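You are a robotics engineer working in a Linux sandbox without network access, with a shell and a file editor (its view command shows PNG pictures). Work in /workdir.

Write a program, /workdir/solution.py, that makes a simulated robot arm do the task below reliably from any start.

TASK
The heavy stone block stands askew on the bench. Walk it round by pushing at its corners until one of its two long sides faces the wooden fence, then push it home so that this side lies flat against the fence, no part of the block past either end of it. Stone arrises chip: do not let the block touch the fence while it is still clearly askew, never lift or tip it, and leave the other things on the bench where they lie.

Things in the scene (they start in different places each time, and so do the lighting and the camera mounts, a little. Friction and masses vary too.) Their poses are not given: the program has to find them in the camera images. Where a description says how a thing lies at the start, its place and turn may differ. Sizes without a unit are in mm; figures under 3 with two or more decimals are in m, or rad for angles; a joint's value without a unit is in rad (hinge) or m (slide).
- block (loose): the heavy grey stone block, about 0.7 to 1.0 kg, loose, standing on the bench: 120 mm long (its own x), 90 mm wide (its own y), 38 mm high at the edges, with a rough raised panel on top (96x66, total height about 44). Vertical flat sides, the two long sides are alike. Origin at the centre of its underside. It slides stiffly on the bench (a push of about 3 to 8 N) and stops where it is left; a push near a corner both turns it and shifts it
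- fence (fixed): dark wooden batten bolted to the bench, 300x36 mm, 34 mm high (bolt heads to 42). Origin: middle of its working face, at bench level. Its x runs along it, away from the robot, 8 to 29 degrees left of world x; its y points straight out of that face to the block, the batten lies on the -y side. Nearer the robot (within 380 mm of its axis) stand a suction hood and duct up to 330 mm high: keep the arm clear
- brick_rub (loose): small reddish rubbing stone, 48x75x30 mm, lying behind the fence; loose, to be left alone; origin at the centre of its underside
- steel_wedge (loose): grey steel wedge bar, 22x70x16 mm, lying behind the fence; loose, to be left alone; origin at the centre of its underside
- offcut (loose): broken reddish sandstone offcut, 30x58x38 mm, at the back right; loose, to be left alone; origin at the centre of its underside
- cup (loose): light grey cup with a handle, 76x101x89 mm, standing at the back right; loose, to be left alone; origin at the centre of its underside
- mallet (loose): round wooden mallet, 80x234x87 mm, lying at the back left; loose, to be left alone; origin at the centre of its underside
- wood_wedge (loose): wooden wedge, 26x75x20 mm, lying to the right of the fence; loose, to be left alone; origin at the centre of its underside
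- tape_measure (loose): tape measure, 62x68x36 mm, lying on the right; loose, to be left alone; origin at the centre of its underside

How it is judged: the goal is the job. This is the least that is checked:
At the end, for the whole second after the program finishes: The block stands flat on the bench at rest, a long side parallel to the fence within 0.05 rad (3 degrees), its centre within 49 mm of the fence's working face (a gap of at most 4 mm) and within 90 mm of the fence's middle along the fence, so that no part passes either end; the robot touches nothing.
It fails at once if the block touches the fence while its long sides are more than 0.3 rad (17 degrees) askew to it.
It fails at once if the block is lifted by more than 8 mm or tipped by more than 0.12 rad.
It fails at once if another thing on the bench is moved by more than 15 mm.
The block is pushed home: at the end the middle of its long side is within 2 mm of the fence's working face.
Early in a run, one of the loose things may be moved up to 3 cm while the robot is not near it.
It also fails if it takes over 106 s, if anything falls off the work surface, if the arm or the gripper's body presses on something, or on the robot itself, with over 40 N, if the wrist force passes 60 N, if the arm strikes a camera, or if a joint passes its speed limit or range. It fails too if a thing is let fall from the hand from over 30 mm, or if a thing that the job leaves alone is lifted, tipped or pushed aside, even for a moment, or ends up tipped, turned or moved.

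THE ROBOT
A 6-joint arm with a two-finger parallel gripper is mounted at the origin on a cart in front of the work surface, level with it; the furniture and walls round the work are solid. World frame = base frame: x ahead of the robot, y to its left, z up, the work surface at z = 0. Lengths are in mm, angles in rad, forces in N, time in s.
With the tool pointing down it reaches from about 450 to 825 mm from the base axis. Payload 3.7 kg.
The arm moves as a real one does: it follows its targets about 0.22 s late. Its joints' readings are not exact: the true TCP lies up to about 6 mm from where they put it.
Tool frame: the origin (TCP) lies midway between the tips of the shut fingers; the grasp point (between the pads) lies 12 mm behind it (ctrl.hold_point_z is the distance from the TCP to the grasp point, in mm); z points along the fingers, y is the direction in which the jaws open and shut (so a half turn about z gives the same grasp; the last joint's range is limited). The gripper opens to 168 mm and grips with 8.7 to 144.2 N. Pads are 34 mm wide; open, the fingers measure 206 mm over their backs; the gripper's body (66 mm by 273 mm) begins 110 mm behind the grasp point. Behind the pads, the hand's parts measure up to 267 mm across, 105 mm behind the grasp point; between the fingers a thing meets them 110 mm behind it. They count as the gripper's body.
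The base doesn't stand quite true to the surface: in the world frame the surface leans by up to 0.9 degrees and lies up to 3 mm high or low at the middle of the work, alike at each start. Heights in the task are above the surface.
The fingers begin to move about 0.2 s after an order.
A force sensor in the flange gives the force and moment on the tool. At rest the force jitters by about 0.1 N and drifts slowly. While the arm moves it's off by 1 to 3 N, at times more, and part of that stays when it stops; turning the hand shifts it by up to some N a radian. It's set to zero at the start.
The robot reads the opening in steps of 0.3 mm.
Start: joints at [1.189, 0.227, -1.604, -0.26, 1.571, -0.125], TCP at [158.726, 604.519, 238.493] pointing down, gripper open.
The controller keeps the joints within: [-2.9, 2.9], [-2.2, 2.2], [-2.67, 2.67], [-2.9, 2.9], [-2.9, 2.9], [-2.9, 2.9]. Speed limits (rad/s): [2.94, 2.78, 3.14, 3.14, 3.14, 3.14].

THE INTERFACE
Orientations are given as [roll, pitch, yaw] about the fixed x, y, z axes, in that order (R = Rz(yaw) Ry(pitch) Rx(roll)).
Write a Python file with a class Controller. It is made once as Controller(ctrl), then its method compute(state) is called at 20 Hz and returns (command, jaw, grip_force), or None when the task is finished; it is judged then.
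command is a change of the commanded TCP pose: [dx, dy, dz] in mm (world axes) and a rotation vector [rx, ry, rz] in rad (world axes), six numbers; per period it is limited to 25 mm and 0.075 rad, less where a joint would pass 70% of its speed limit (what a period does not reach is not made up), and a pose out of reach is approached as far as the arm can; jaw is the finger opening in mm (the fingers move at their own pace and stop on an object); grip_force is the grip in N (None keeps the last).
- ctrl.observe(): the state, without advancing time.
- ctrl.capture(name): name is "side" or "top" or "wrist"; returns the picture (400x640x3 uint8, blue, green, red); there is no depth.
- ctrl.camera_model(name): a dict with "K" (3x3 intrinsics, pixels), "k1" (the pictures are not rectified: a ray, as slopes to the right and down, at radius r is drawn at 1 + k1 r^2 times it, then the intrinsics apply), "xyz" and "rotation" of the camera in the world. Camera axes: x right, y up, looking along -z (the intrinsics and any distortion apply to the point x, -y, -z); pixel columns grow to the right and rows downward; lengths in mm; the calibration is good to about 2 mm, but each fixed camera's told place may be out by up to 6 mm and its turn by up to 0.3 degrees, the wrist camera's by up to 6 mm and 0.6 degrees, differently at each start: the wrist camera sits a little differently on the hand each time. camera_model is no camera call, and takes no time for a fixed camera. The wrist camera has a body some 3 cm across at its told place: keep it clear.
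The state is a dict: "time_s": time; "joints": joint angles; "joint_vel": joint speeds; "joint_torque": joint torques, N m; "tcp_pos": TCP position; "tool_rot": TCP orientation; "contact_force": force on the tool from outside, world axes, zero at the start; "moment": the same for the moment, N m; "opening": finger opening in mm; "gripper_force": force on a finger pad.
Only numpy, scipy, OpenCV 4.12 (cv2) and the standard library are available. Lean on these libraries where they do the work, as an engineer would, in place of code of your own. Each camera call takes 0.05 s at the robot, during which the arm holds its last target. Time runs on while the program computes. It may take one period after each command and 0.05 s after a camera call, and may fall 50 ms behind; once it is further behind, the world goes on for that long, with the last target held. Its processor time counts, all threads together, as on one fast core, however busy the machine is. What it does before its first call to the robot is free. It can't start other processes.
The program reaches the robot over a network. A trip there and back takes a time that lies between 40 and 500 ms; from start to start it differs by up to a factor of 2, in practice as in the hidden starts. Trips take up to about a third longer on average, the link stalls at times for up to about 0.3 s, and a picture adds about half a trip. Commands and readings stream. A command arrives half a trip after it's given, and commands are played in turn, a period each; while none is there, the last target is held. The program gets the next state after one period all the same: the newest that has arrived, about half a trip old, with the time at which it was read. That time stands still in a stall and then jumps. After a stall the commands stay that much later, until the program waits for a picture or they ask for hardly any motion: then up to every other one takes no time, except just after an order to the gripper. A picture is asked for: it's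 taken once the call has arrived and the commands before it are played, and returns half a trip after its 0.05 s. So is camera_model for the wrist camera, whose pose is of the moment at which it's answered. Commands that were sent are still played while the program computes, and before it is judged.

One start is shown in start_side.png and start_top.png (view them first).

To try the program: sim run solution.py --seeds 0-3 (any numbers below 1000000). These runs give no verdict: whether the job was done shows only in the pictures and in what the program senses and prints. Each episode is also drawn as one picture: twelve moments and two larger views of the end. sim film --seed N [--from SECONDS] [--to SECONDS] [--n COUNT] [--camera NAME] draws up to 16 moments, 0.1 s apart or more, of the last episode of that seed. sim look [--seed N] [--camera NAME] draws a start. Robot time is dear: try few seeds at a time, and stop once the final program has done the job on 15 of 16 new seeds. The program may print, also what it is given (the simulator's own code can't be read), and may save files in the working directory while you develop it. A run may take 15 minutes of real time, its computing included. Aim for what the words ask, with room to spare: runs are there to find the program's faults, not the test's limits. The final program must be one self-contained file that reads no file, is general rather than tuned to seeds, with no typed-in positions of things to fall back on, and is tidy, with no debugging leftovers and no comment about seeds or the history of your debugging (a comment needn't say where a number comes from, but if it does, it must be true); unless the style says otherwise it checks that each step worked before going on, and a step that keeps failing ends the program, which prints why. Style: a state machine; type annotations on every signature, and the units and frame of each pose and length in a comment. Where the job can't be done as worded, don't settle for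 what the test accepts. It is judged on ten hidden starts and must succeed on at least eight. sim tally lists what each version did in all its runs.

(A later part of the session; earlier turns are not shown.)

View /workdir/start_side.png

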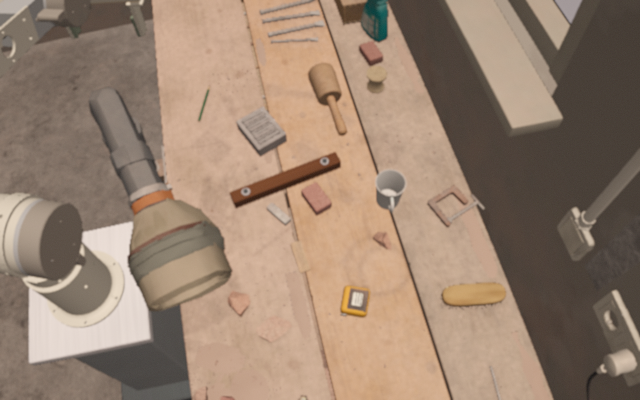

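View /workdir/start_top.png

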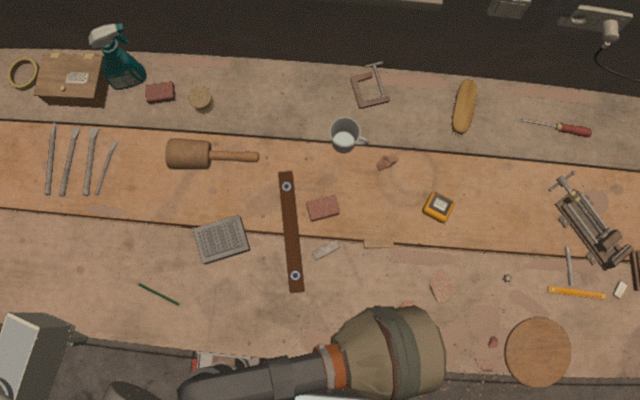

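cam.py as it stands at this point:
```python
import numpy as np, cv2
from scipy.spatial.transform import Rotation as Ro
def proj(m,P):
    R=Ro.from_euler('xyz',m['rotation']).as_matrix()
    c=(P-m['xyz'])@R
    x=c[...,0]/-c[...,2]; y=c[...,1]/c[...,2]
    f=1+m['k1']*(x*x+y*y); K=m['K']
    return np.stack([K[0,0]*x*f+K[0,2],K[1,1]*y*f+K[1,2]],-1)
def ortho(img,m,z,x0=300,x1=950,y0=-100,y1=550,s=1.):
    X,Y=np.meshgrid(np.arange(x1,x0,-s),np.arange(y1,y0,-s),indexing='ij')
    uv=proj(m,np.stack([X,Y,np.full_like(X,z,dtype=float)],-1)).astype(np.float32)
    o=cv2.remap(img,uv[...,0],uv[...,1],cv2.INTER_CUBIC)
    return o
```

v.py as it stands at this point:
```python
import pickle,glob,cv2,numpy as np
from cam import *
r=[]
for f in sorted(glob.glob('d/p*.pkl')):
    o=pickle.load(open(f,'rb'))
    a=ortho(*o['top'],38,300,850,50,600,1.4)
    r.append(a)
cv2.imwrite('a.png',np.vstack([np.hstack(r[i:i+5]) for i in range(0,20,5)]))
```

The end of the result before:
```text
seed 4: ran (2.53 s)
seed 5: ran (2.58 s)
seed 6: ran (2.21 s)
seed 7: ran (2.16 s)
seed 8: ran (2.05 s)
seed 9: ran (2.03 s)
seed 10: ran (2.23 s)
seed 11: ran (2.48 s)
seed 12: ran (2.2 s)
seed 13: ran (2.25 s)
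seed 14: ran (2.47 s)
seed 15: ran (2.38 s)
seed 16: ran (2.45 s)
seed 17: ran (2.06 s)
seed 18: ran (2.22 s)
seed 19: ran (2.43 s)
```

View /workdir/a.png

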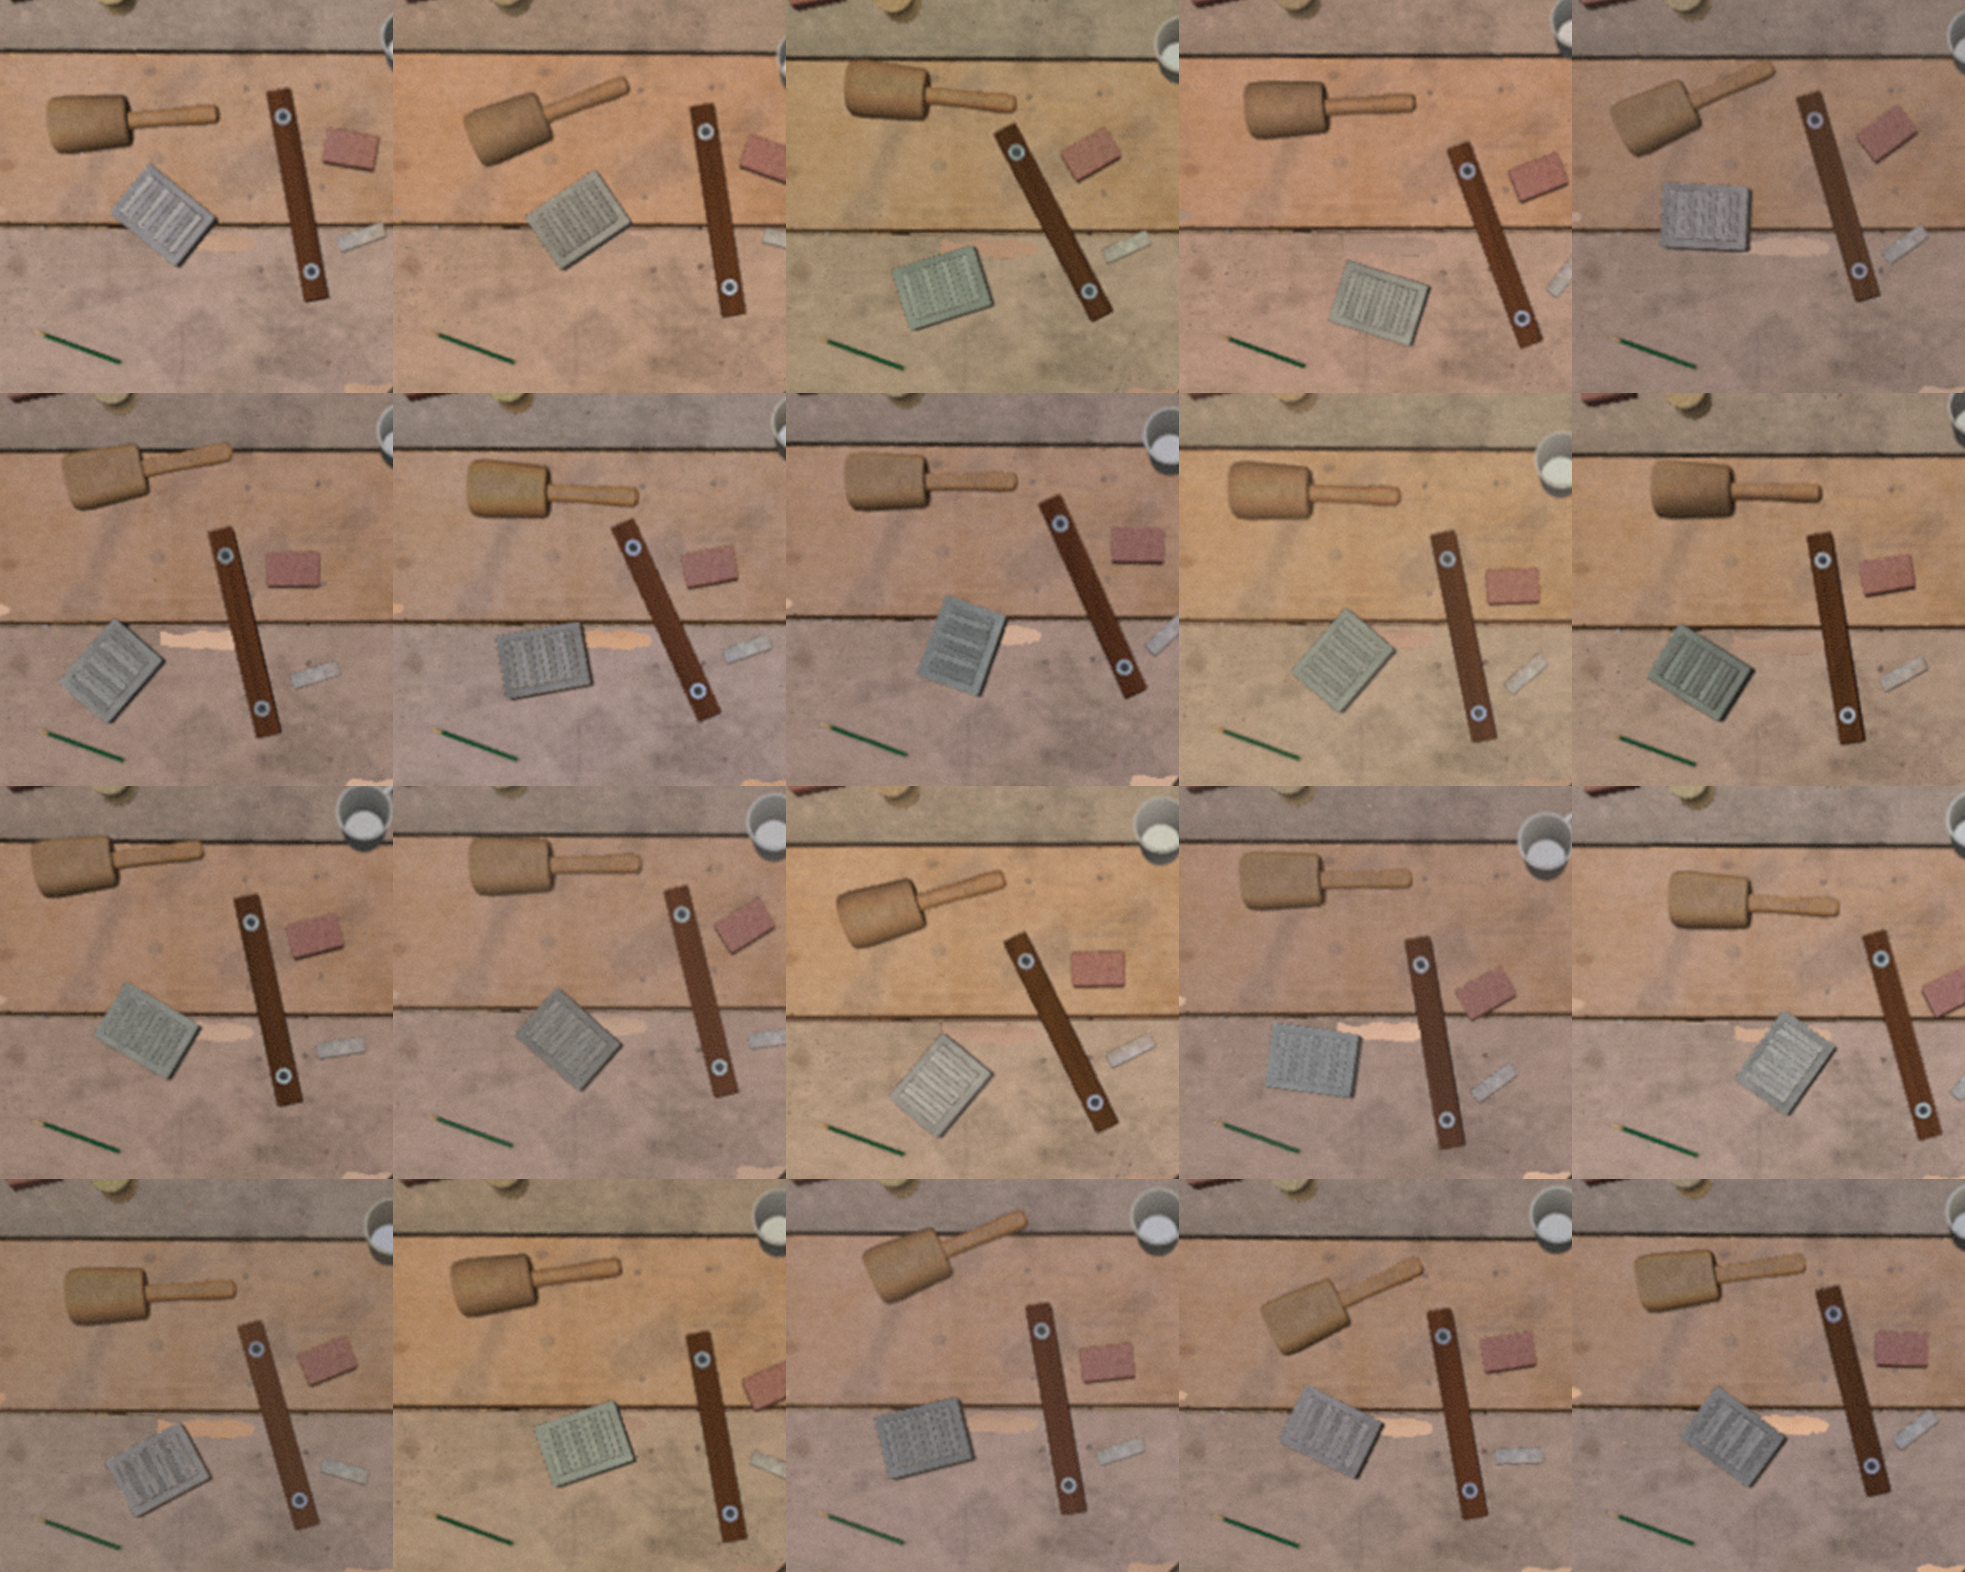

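```bash
cd /workdir; cat > v.py <<'E'
import pickle,glob,cv2,numpy as np
from cam import *
r=[]
fs=sorted(glob.glob('d/p*.pkl'))
for i in (0,2,4,8,12,17):
    o=pickle.load(open(fs[i],'rb'))
    a=np.log(cv2.GaussianBlur(ortho(*o['top'],38,300,900,0,650,2).astype(np.float32),(0,0),.8)+4)
    B,G,R=a[...,0],a[...,1],a[...,2]
    fe=[(G-np.median(G))*1,(R-G-np.median(R-G))*3,(G-B-np.median(G-B))*3,(R-B-np.median(R-B))*2]
    r.append(np.vstack([np.clip(128+128*f,0,255) for f in fe]))
cv2.imwrite('a.png',np.hstack(r).astype(np.uint8))
E
python3 v.py
```

View /workdir/a.png

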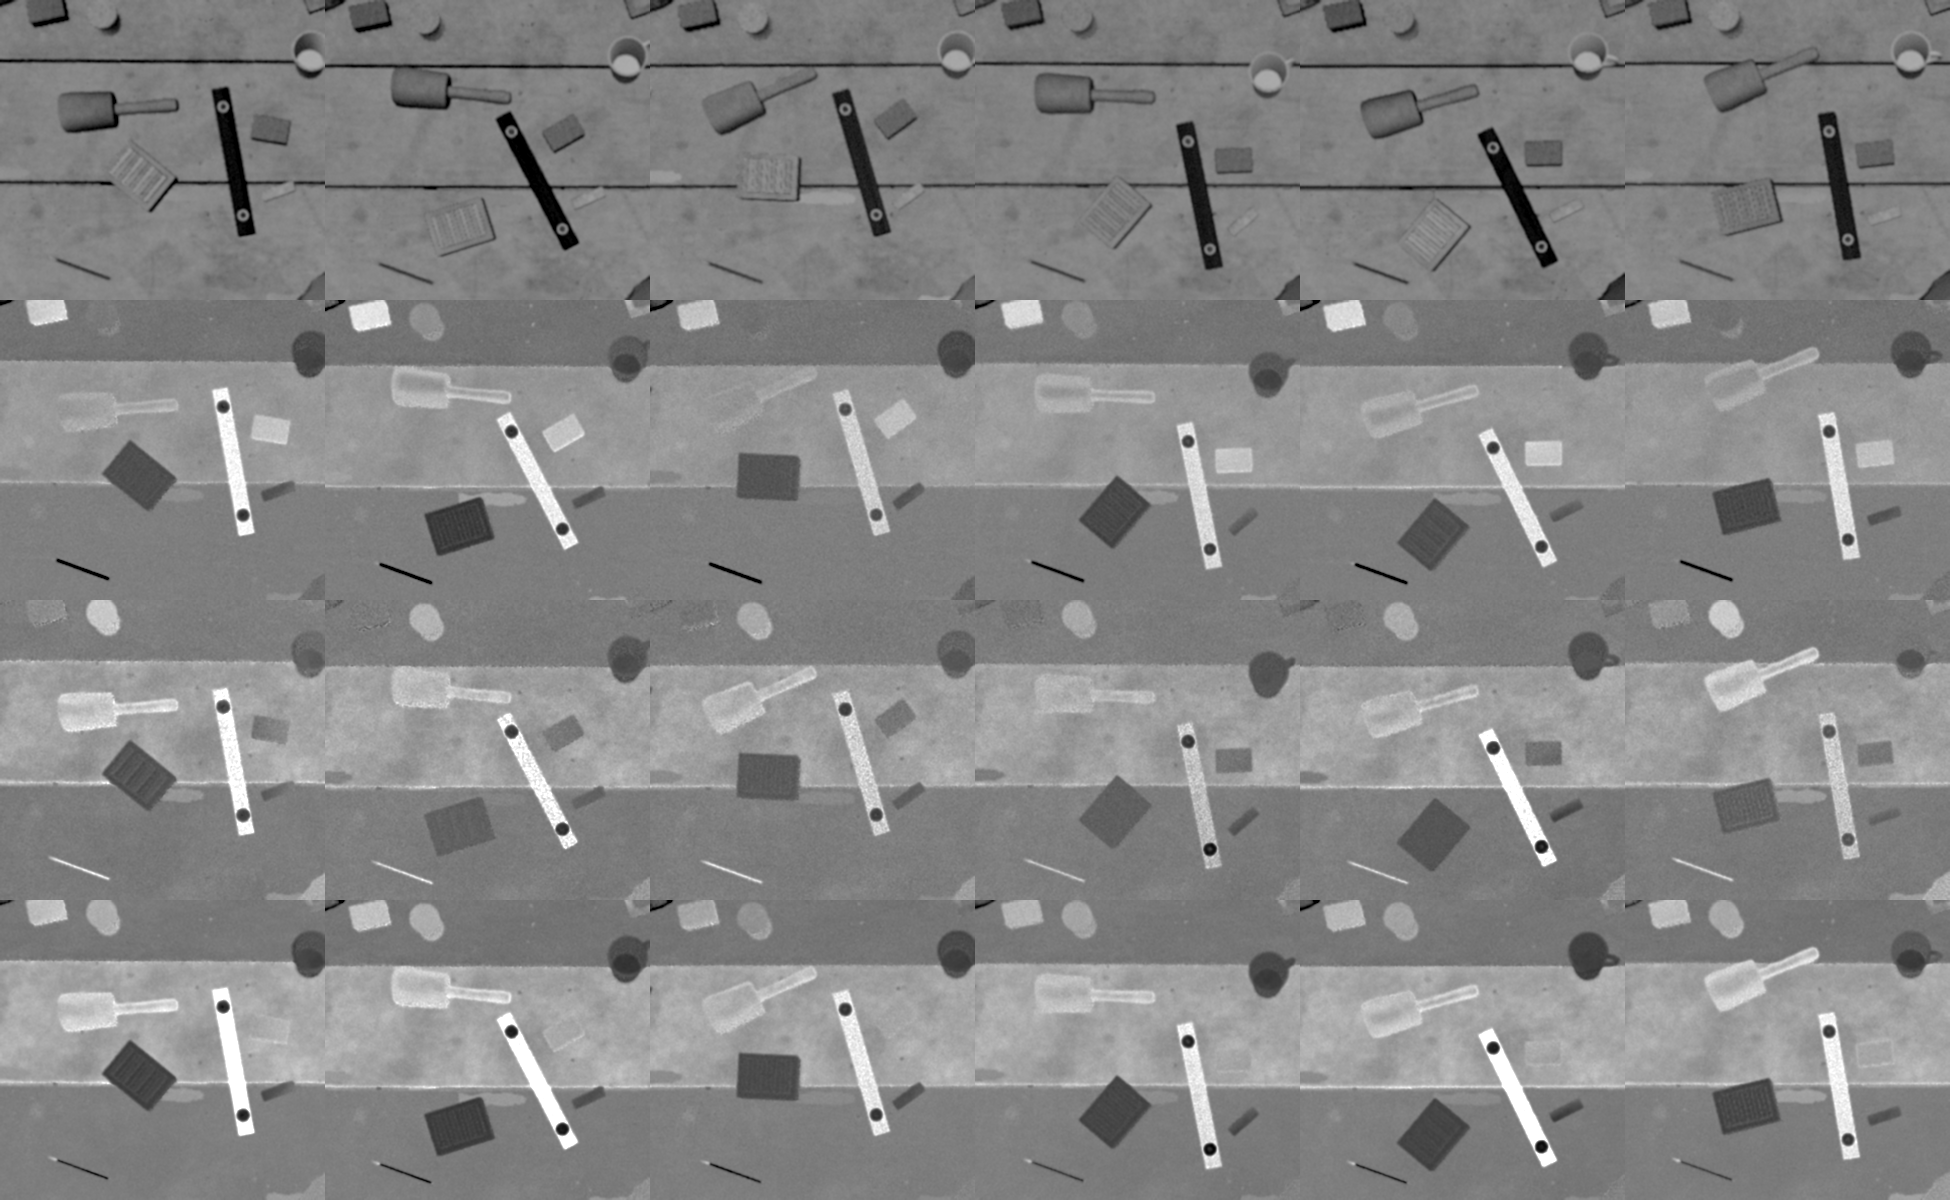

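```bash
cd /workdir; cat > core.py <<'E'
from __future__ import annotations
import math
from dataclasses import dataclass
import cv2
import numpy as np
from scipy.optimize import least_squares
from scipy.spatial.transform import Rotation
Array=np.ndarray
cv2.setNumThreads(1)
def rot2(a): 
    c,s=math.cos(a),math.sin(a); return np.array([[c,-s],[s,c]])
def rectangle(x0,x1,y0,y1): return np.array([[x0,y0],[x1,y0],[x1,y1],[x0,y1]],float)
def place(p,pose): return p@rot2(pose[2]).T+pose[:2]
BLOCK=rectangle(-60,60,-45,45); FENCE=rectangle(-150,150,-36,0)
MALLET=[rectangle(-117,-7,-40,40),rectangle(-7,117,-13,13)]
class View:
    def __init__(s,image,model):
        s.K=np.asarray(model['K']); s.k1=model['k1']; s.position=np.asarray(model['xyz'],float)
        s.rotation=Rotation.from_euler('xyz',model['rotation']).as_matrix()
        b,g,r=cv2.split(np.log(cv2.GaussianBlur(image.astype(np.float32),(0,0),.7)+4))
        s.redness=r-g; s.woodiness=(r-b)-g
    def project(s,P):
        c=(P-s.position)@s.rotation
        sl=np.stack([-c[...,0],c[...,1]],-1)/c[...,2:]
        return sl*(1+s.k1*(sl**2).sum(-1,keepdims=True))*np.diag(s.K)[:2]+s.K[:2,2]
    def sample(s,f,P):
        uv=s.project(P).astype(np.float32)
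        return cv2.remap(f,uv[...,0],uv[...,1],cv2.INTER_LINEAR,borderMode=cv2.BORDER_REPLICATE)
def search(view,f,shapes,height,centre,reach,yaws,cell=4.):
    half=int((max(np.linalg.norm(p,axis=1).max() for p in shapes)+20)/cell)
    n=int(reach/cell)+half
    t=np.arange(-n,n+1)*cell
    X,Y=np.meshgrid(centre[0]+t,centre[1]+t)
    plan=view.sample(f,np.dstack([X,Y,np.full_like(X,height)]))
    best=(-9,None)
    for yaw in yaws:
        m=np.zeros((2*half+1,)*2,np.uint8)
        for p in shapes: cv2.fillConvexPoly(m,np.round((p@rot2(yaw).T/cell+half)*16).astype(np.int32),1,shift=4)
        rim=cv2.dilate(m,cv2.getStructuringElement(cv2.MORPH_ELLIPSE,(9,9)))-m
        k=(m/m.sum()-rim/rim.sum()).astype(np.float32)
        _,sc,_,(i,j)=cv2.minMaxLoc(cv2.matchTemplate(plan,k,cv2.TM_CCORR))
        if sc>best[0]: best=(sc,np.array([X[j+half,i+half],Y[j+half,i+half],yaw]))
    return best
def survey(v):
    sf,f=search(v,v.redness,[FENCE],34,(600,100),260,np.radians(np.arange(4,34,2)))
    sb,b=search(v,-v.redness,[BLOCK],38,place(np.array([0,170]),f),150,np.radians(np.arange(0,180,6)))
    sm,m=search(v,v.woodiness,MALLET,40,place(np.array([170,230]),f),170,np.radians(np.arange(0,360,8)))
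    return (sf,f),(sb,b),(sm,m)
E
cat > v.py <<'E'
import pickle,glob,time
from core import *
r=[]
for f in sorted(glob.glob('d/p*.pkl')):
    o=pickle.load(open(f,'rb')); t=time.time()
    v=View(*o['top']); (sf,F),(sb,B),(sm,M)=survey(v)
    rel=(B[:2]-F[:2])@rot2(F[2]); relm=(M[:2]-F[:2])@rot2(F[2])
    print('%.2f %.2f %.2f'%(sf,sb,sm),F.round(2),rel.round(),round(np.degrees(B[2]-F[2])),relm.round(),M.round(1),round(time.time()-t,2))
    im=o['top'][0].copy()
    for p,q in ((FENCE,F),(BLOCK,B),(MALLET[0],M),(MALLET[1],M)):
        cv2.polylines(im,[v.project(np.c_[place(p,q),[38]*4]).round().astype(np.int32)],True,(0,255,0))
    r.append(im[120:330,110:380])
cv2.imwrite('a.png',np.vstack([np.hstack(r[i:i+5]) for i in range(0,20,5)]))
E
python3 v.py
cat > head.txt <<'E'
import pickle,os
class Base:
    def __init__(s,c):
        s.c=c; s.st=c.observe(); s.p=np.array(s.st['tcp_pos'],float); s.yaw=s.st['tool_rot'][2]; s.jaw=0.; s.g=s.run(); s.log=[]; s.pics=[]
    def compute(s,st):
        s.st=st; s.log.append(np.r_[st['time_s'],s.p,s.yaw,st['tcp_pos'],st['tool_rot'][2],st['contact_force'],st['opening']])
        r=next(s.g,None)
        if r is None: pickle.dump((s.log,s.pics),open('d/%s_%d.pkl'%(NAME,os.getpid()),'wb'))
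        return r
    def step(s,d,dy=0):
        s.p=s.p+d; s.yaw+=dy
        return np.r_[d,0,0,dy],s.jaw,30.
    def move(s,p,yaw=None,v=200,w=1.0):
        yaw=s.yaw if yaw is None else yaw
        d=np.array(p)-s.p; dy=yaw-s.yaw
        n=int(max(np.linalg.norm(d)/v,abs(dy)/w)*20*1.5)+3
        x=np.linspace(0,1,n+1); x=np.diff(x*x*(3-2*x))
        for k in x: yield s.step(d*k,dy*k)
    def wait(s,t):
        for _ in range(int(t*20)): yield s.step(np.zeros(3))
    def snap(s,*names):
        for n in names:
            im=s.c.capture(n); s.pics.append((n,im,s.c.camera_model(n),s.p.copy(),s.yaw,s.c.observe()))
E
cat core.py head.txt > e1.py; cat >> e1.py <<'E'
NAME='e1'
class Controller(Base):
    def run(s):
        s.snap('top'); (_,F),(_,B),_=survey(View(*s.pics[0][1:3])); print(F,B)
        for yaw in (s.yaw,F[2],F[2]-np.pi/2):
            yield from s.move(np.r_[B[:2]-rot2(yaw)[:,0]*80,130],yaw)
            yield from s.wait(.8); s.snap('wrist')
        s.snap('side','top')
        s.jaw=60
        yield from s.wait(1.5); s.snap('wrist','side')
E
sim run e1.py --seeds 3
```

View /workdir/a.png

```text
0.18 0.15 0.44 [5.76e+02 2.04e+02 1.70e-01] [ -0. 170.] 38 [141. 182.] [683.5 408.    4.7] 0.05
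0.16 0.17 0.33 [5.56e+02 1.64e+02 1.40e-01] [  9. 177.] 118 [161. 195.] [688.3 379.4   5. ] 0.04
0.17 0.16 0.38 [5.32e+02 2.44e+02 4.90e-01] [ -9. 161.] 80 [235.  46.] [718.1 394.9   4.6] 0.04
0.17 0.16 0.35 [5.00e+02 1.76e+02 3.50e-01] [-21. 160.] 52 [261. 129.] [701.1 386.3   4.7] 0.04
0.11 0.13 0.31 [5.68e+02 2.44e+02 2.80e-01] [ 25. 171.] 74 [359. 351.] [816.  679.9   3.9] 0.04
0.21 0.15 0.40 [5.12e+02 2.76e+02 2.40e-01] [ -7. 176.] 124 [374. 352.] [789.3 708.3   3.4] 0.04
0.22 0.13 0.34 [5.28e+02 2.36e+02 4.20e-01] [ 18. 162.] 72 [223.  53.] [709.8 375.3   4.6] 0.04
0.21 0.19 0.28 [5.60e+02 1.88e+02 4.20e-01] [ 12. 178.] 138 [232. 124.] [721.8 395.3   4.7] 0.04
0.14 0.15 0.26 [5.04e+02 2.20e+02 2.10e-01] [  4. 153.] 126 [241. 141.] [710.5 408.3   4.7] 0.04
0.18 0.18 0.39 [5.04e+02 2.48e+02 1.40e-01] [-19. 177.] 52 [215.  90.] [704.3 367.4   4.7] 0.04
0.17 0.18 0.30 [5.48e+02 2.44e+02 2.10e-01] [ -7. 155.] 48 [369. 359.] [834.5 672.3   4. ] 0.04
0.15 0.13 0.27 [5.60e+02 1.88e+02 2.40e-01] [-22. 180.] 34 [220. 131.] [741.3 368.3   4.7] 0.04
0.17 0.11 0.33 [5.00e+02 2.32e+02 4.50e-01] [  7. 166.] 112 [245.  73.] [688.  405.2   5. ] 0.04
0.14 0.15 0.30 [4.88e+02 2.60e+02 1.70e-01] [  5. 153.] 68 [66. 78.] [539.5 348.    1.7] 0.04
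0.19 0.14 0.32 [5.00e+02 1.56e+02 2.80e-01] [  3. 152.] 128 [229. 130.] [684.  343.9   4.6] 0.04
0.15 0.09 0.37 [5.00e+02 2.28e+02 2.80e-01] [-11. 161.] 104 [225. 102.] [688.  387.9   4.7] 0.03
0.17 0.18 0.36 [4.84e+02 1.64e+02 1.70e-01] [ 24. 170.] 98 [264. 189.] [711.5 396.    4.9] 0.04
0.15 0.15 0.29 [5.24e+02 2.40e+02 1.70e-01] [ -8. 171.] 92 [251.  90.] [755.5 372.    5.2] 0.04
0.20 0.13 0.29 [5.16e+02 2.28e+02 1.70e-01] [ 10. 160.] 56 [189. 105.] [683.5 364.    5.2] 0.04
0.17 0.14 0.30 [5.48e+02 2.24e+02 2.40e-01] [-22. 163.] 40 [374. 352.] [825.3 656.3   4. ] 0.04
seed 3: ran (18.51 s, 0.05 s of it while the program computed)
  peaks (forces smoothed over 0.04 s; joint_speed as a share of its limit): {'wrist_N': 0.6, 'joint_speed': 0.33}
  printed:
    [5.0400000e+02 1.7600000e+02 3.4906585e-01] [425.85657563 319.74774553   1.25663706]
seed 3 drawn, picture: /workdir/pics/film_21_3.png
1 run
```

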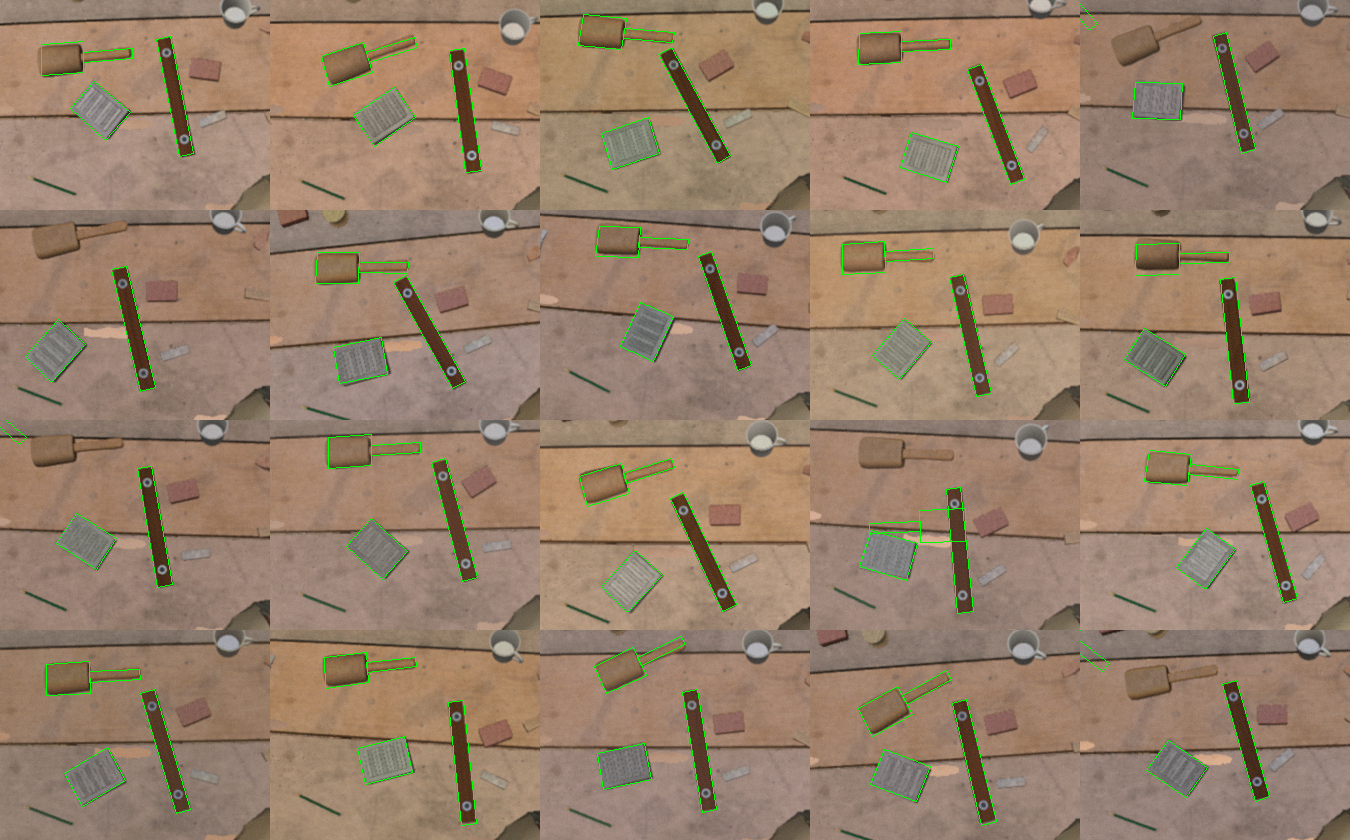

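```bash
cd /workdir; cat > s.py <<'E'
import pickle,glob,sys,cv2,numpy as np,os
f=sorted(glob.glob('d/%s_*.pkl'%sys.argv[1]),key=os.path.getmtime)[-1]
log,pics=pickle.load(open(f,'rb'))
im=[p[1] for p in pics]
for p in pics: print(p[0],p[2]['xyz'].round(1),p[2]['rotation'].round(3),p[3].round(1),round(p[4],3),p[5]['tcp_pos'].round(1),p[5]['time_s'],p[5]['opening'],p[5]['contact_force'].round(1))
while len(im)%3: im.append(im[0]*0)
cv2.imwrite('a.png',np.vstack([np.hstack(im[i:i+3]) for i in range(0,len(im),3)]))
E
python3 s.py e1
```

View /workdir/a.png

View /workdir/pics/film_21_3.png

```text
top [ 381.7   88.5 1347.8] [ 0.175  0.01  -1.583] [158.6 604.4 238.3] 1.314 [158.7 604.4 238.4] 0.375 167.874 [-0.1 -0.   0. ]
wrist [449.9 330.  349.7] [-0.283 -0.    -0.256] [405.5 242.4 130. ] 1.314 [405.6 242.5 130.1] 5.6083 0.588 [-0.7  0.3 -0.6]
wrist [447.9 305.9 349.7] [-0.283 -0.    -1.221] [350.7 292.4 130. ] 0.349 [350.8 292.5 130.1] 8.8417 0.588 [ 0.4 -2.  -1.2]
wrist [412.  297.9 349.7] [-0.283 -0.    -2.792] [398.5 394.9 130. ] -1.222 [398.6 395.1 130.1] 13.025 0.588 [-1.4 -3.3 -1.3]
side [ 490.8 -549.4 1192.6] [ 0.519 -0.011 -0.187] [398.5 394.9 130. ] -1.222 [398.6 395.1 130.1] 13.5833 0.588 [-1.6 -3.2 -1.3]
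top [ 381.7   88.5 1347.8] [ 0.175  0.01  -1.583] [398.5 394.9 130. ] -1.222 [398.6 395.1 130.2] 14.1167 0.588 [-1.4 -3.  -1.2]
wrist [412.  297.9 349.7] [-0.283 -0.    -2.792] [398.5 394.9 130. ] -1.222 [398.6 395.1 130.2] 16.5 59.976 [-1.5 -3.2 -1.1]
side [ 490.8 -549.4 1192.6] [ 0.519 -0.011 -0.187] [398.5 394.9 130. ] -1.222 [398.6 395.1 130.1] 17.0417 59.976 [-1.7 -3.1 -1.1]
```

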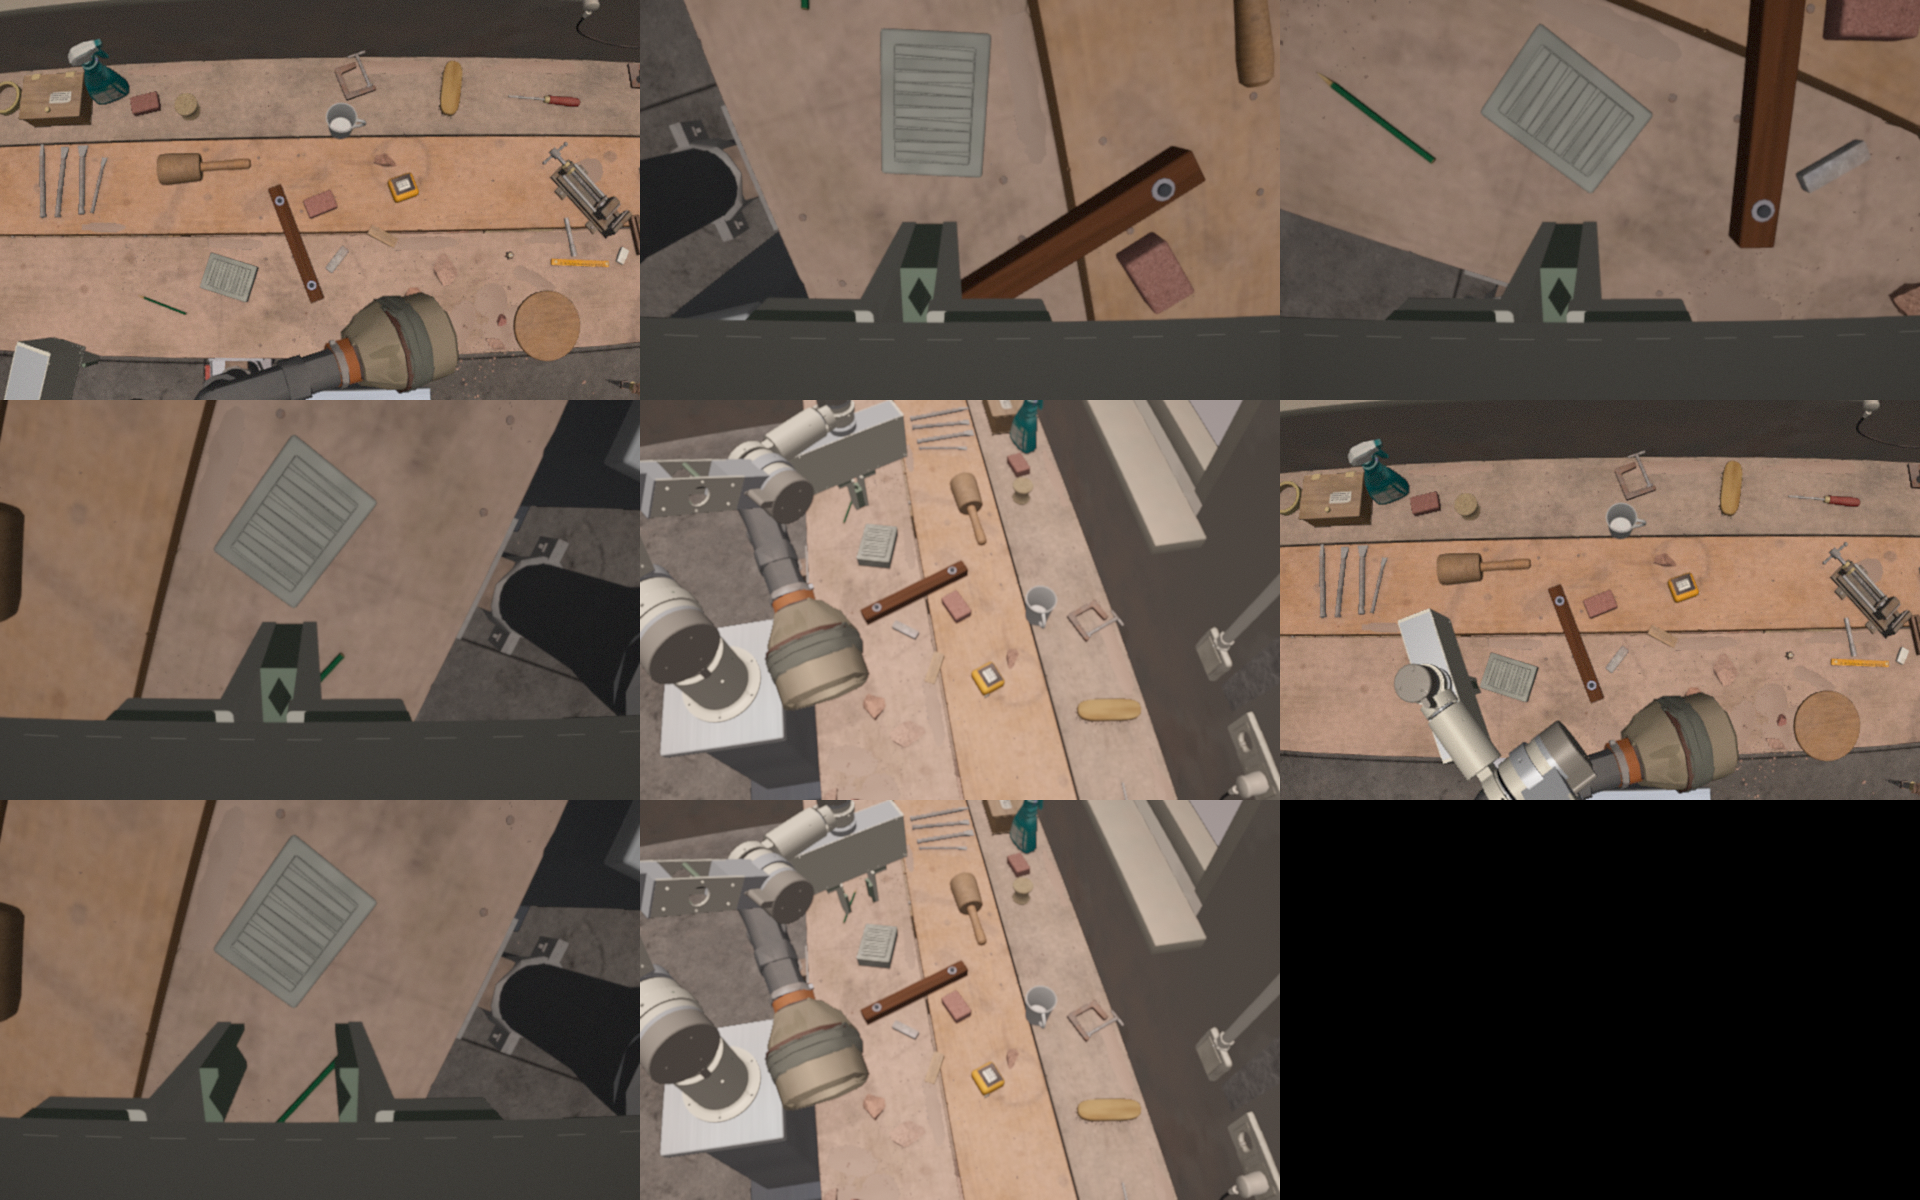

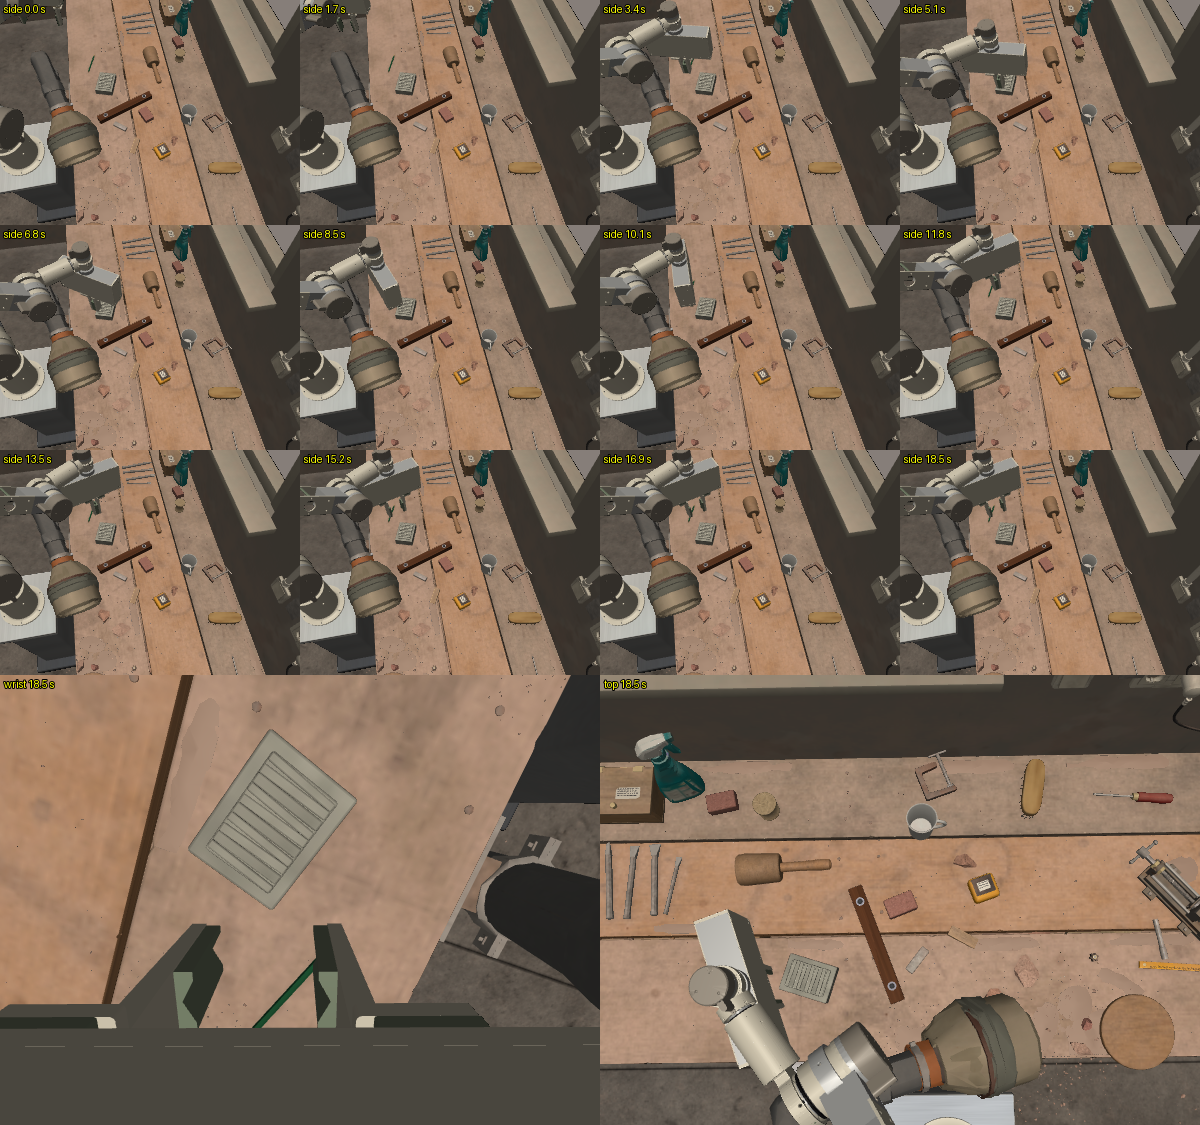

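```bash
cd /workdir; cat > v.py <<'E'
import pickle,glob,cv2,numpy as np
log,pics=pickle.load(open(glob.glob('d/e1_*')[0],'rb'))
for p in pics: print(p[5]['joints'].round(4),p[5]['tcp_pos'].round(1))
z=lambda im,x,y:cv2.resize(im[y:y+240,x:x+320],None,fx=3,fy=3,interpolation=cv2.INTER_CUBIC)
o=pickle.load(open('d/p3_868.pkl','rb'))
cv2.imwrite('a.png',np.vstack([np.hstack([z(pics[4][1],0,0),z(pics[5][1],80,160)]),np.hstack([z(o['side'][0],0,80),z(o['top'][0],160,160)])]))
E
python3 v.py
```

View /workdir/a.png

```text
[ 1.1889  0.2266 -1.6042 -0.2595  1.5708 -0.1251] [158.7 604.4 238.4]
[ 0.3731 -0.0634 -2.2951 -0.6609  1.5708 -0.9409] [405.6 242.5 130.1]
[ 0.5235 -0.1152 -2.341  -0.655   1.5708  0.1745] [350.8 292.5 130.1]
[ 0.6415  0.1932 -2.0172 -0.6396  1.5708  1.8633] [398.6 395.1 130.1]
[ 0.6415  0.1932 -2.0172 -0.6396  1.5708  1.8633] [398.6 395.1 130.1]
[ 0.6415  0.1932 -2.0172 -0.6396  1.5708  1.8633] [398.6 395.1 130.2]
[ 0.6415  0.1932 -2.0172 -0.6396  1.5708  1.8633] [398.6 395.1 130.2]
[ 0.6416  0.1932 -2.0172 -0.6396  1.5708  1.8633] [398.6 395.1 130.1]
```

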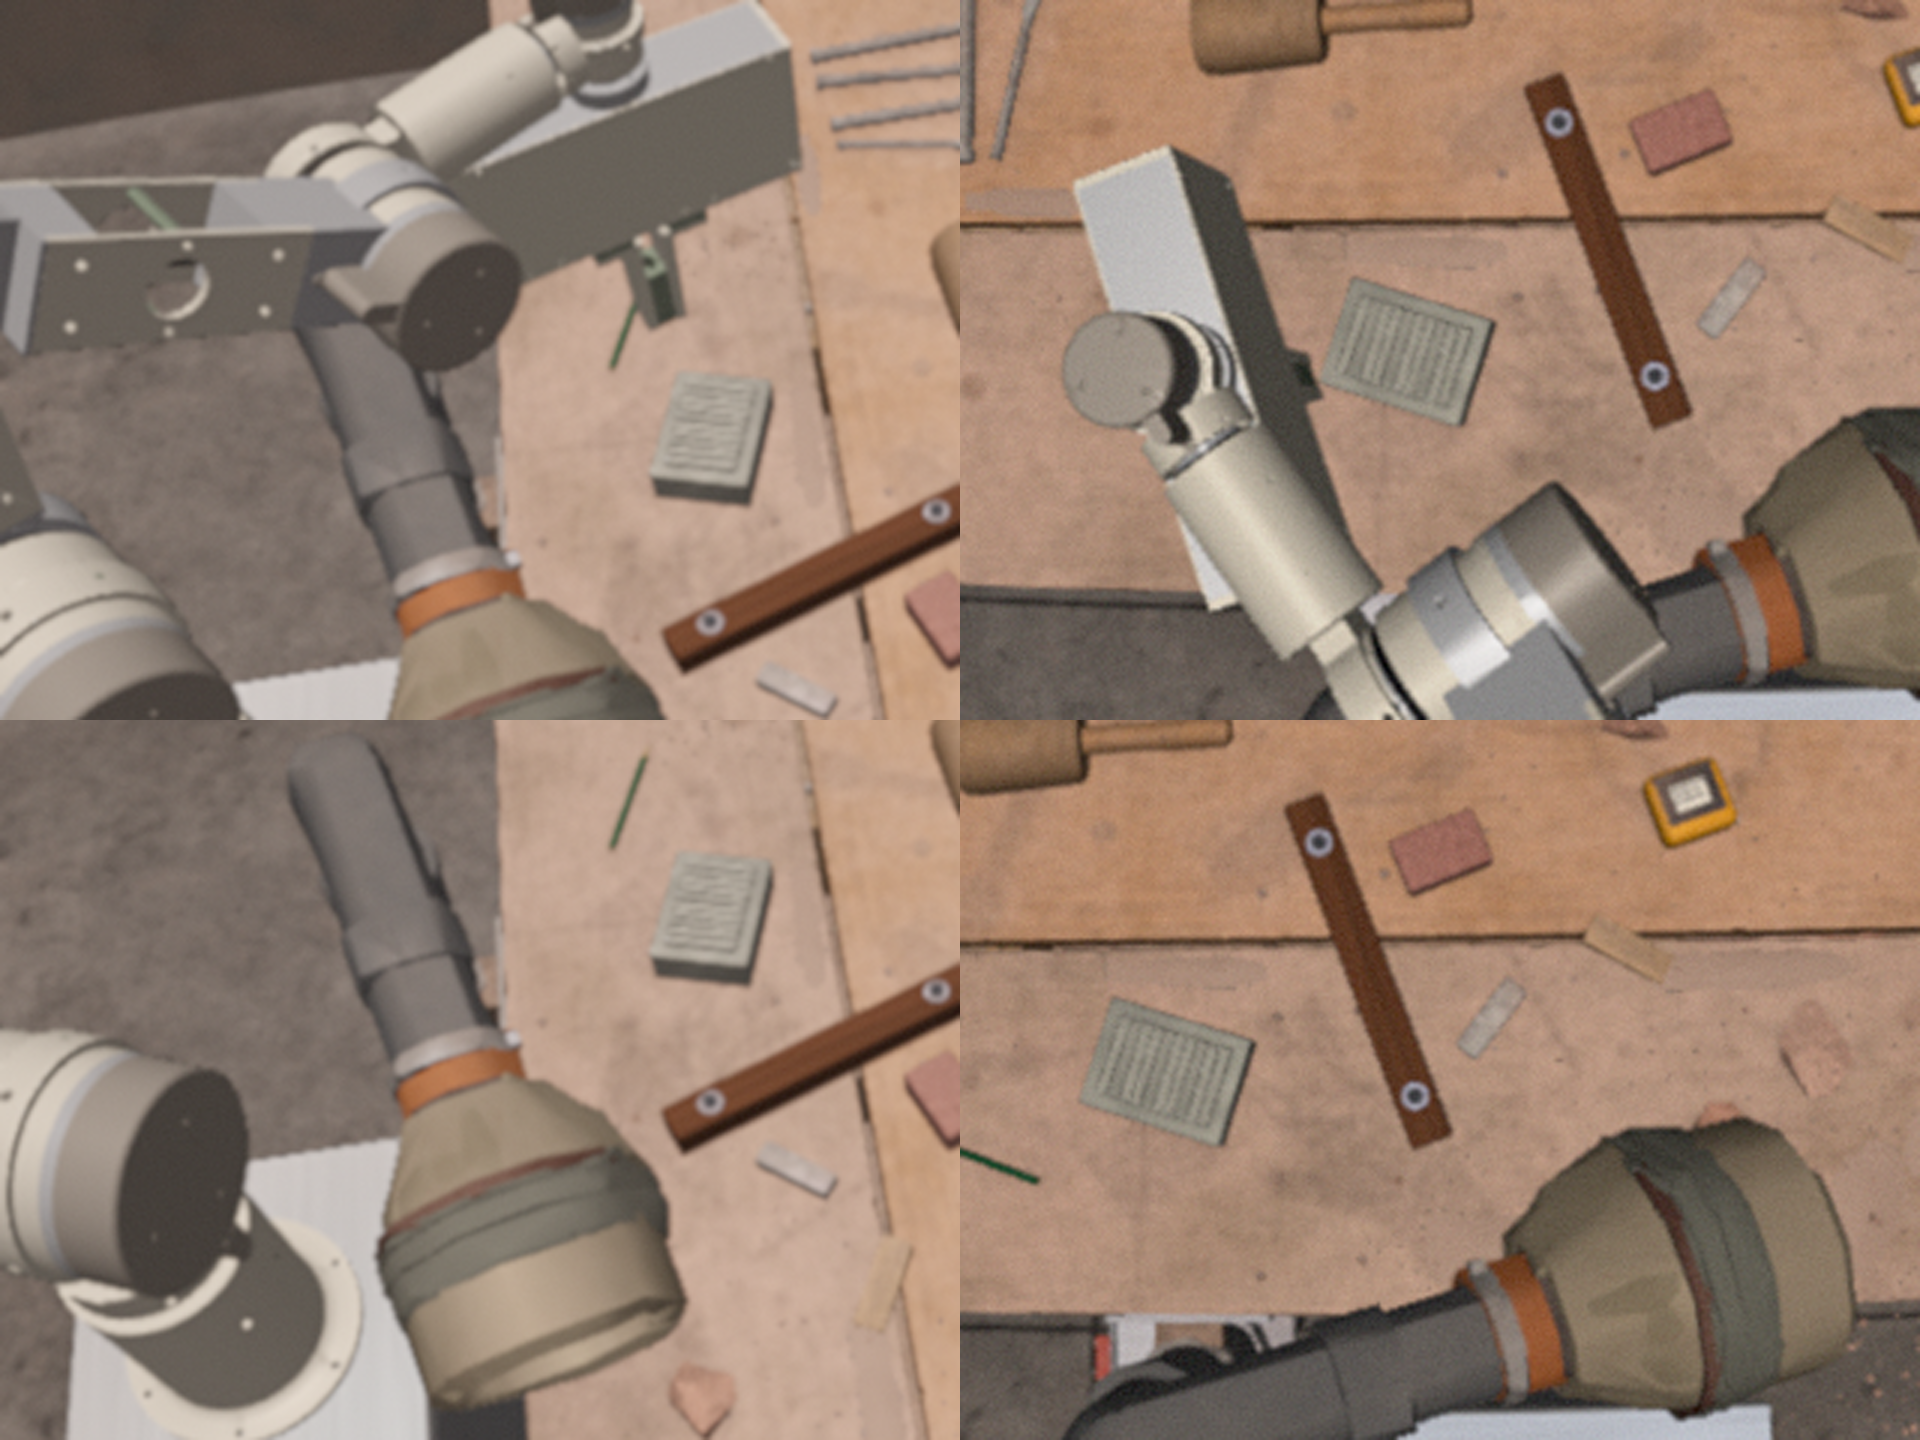

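```bash
cd /workdir; cat > v.py <<'E'
import pickle,glob,cv2,numpy as np
from cam import *
from scipy.optimize import least_squares
log,pics=pickle.load(open(glob.glob('d/e1_*')[0],'rb'))
ms,mt=pics[4][2],pics[5][2]
def tri(n,a,b):
    r=least_squares(lambda P:np.r_[proj(ms,P)-a,proj(mt,P)-b],[300,200,300.]); print(n,r.x.round(),np.hypot(*r.x[:2]).round(),r.fun.round(1))
U=lambda x,y:(x/3,y/3); T=lambda x,y:((x-960)/3+80,y/3+160)
U2=lambda x,y:(x/3,(y-720)/3+80); T2=lambda x,y:((x-960)/3+160,(y-720)/3+160)
tri('cap',U(460,305),T(1605,555))
tri('link end',U(415,140),T(1335,620))
tri('body corner',U(790,48),T(1172,148))
tri('body corner low',U(800,165),T(1232,182))
tri('orange',U2(460,1100),T2(1520,1325))
tri('duct joint',U2(410,960),T2(1365,1375))
tri('duct bend',U2(340,780),T2(1120,1430))
tri('hood mid',U2(525,1260),T2(1700,1270))
tri('hood mouth',U2(555,1345),T2(1815,1245))
im=[pics[4][1].copy(),pics[5][1].copy()]
E
python3 v.py
```

```text
cap [302. 139. 442.] 333.0 [-2.   0.6 -0.4 -1.8]
link end [270. 287. 447.] 394.0 [-4.1  1.1 -0.6 -3.5]
body corner [540. 407. 379.] 676.0 [-1.1  0.4 -0.1 -1. ]
body corner low [536. 403. 261.] 671.0 [-1.7  0.6 -0.2 -1.5]
orange [246.  46. 224.] 250.0 [-0.5  0.1 -0.1 -0.5]
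duct joint [219. 149. 257.] 265.0 [-1.   0.3 -0.2 -1. ]
duct bend [182. 304. 290.] 354.0 [ 2.3 -0.6  0.4  2. ]
hood mid [281. -79. 209.] 292.0 [-1.3  0.4 -0.3 -1.4]
hood mouth [ 300. -154.  233.] 337.0 [-2.4  0.7 -0.6 -2.6]
```

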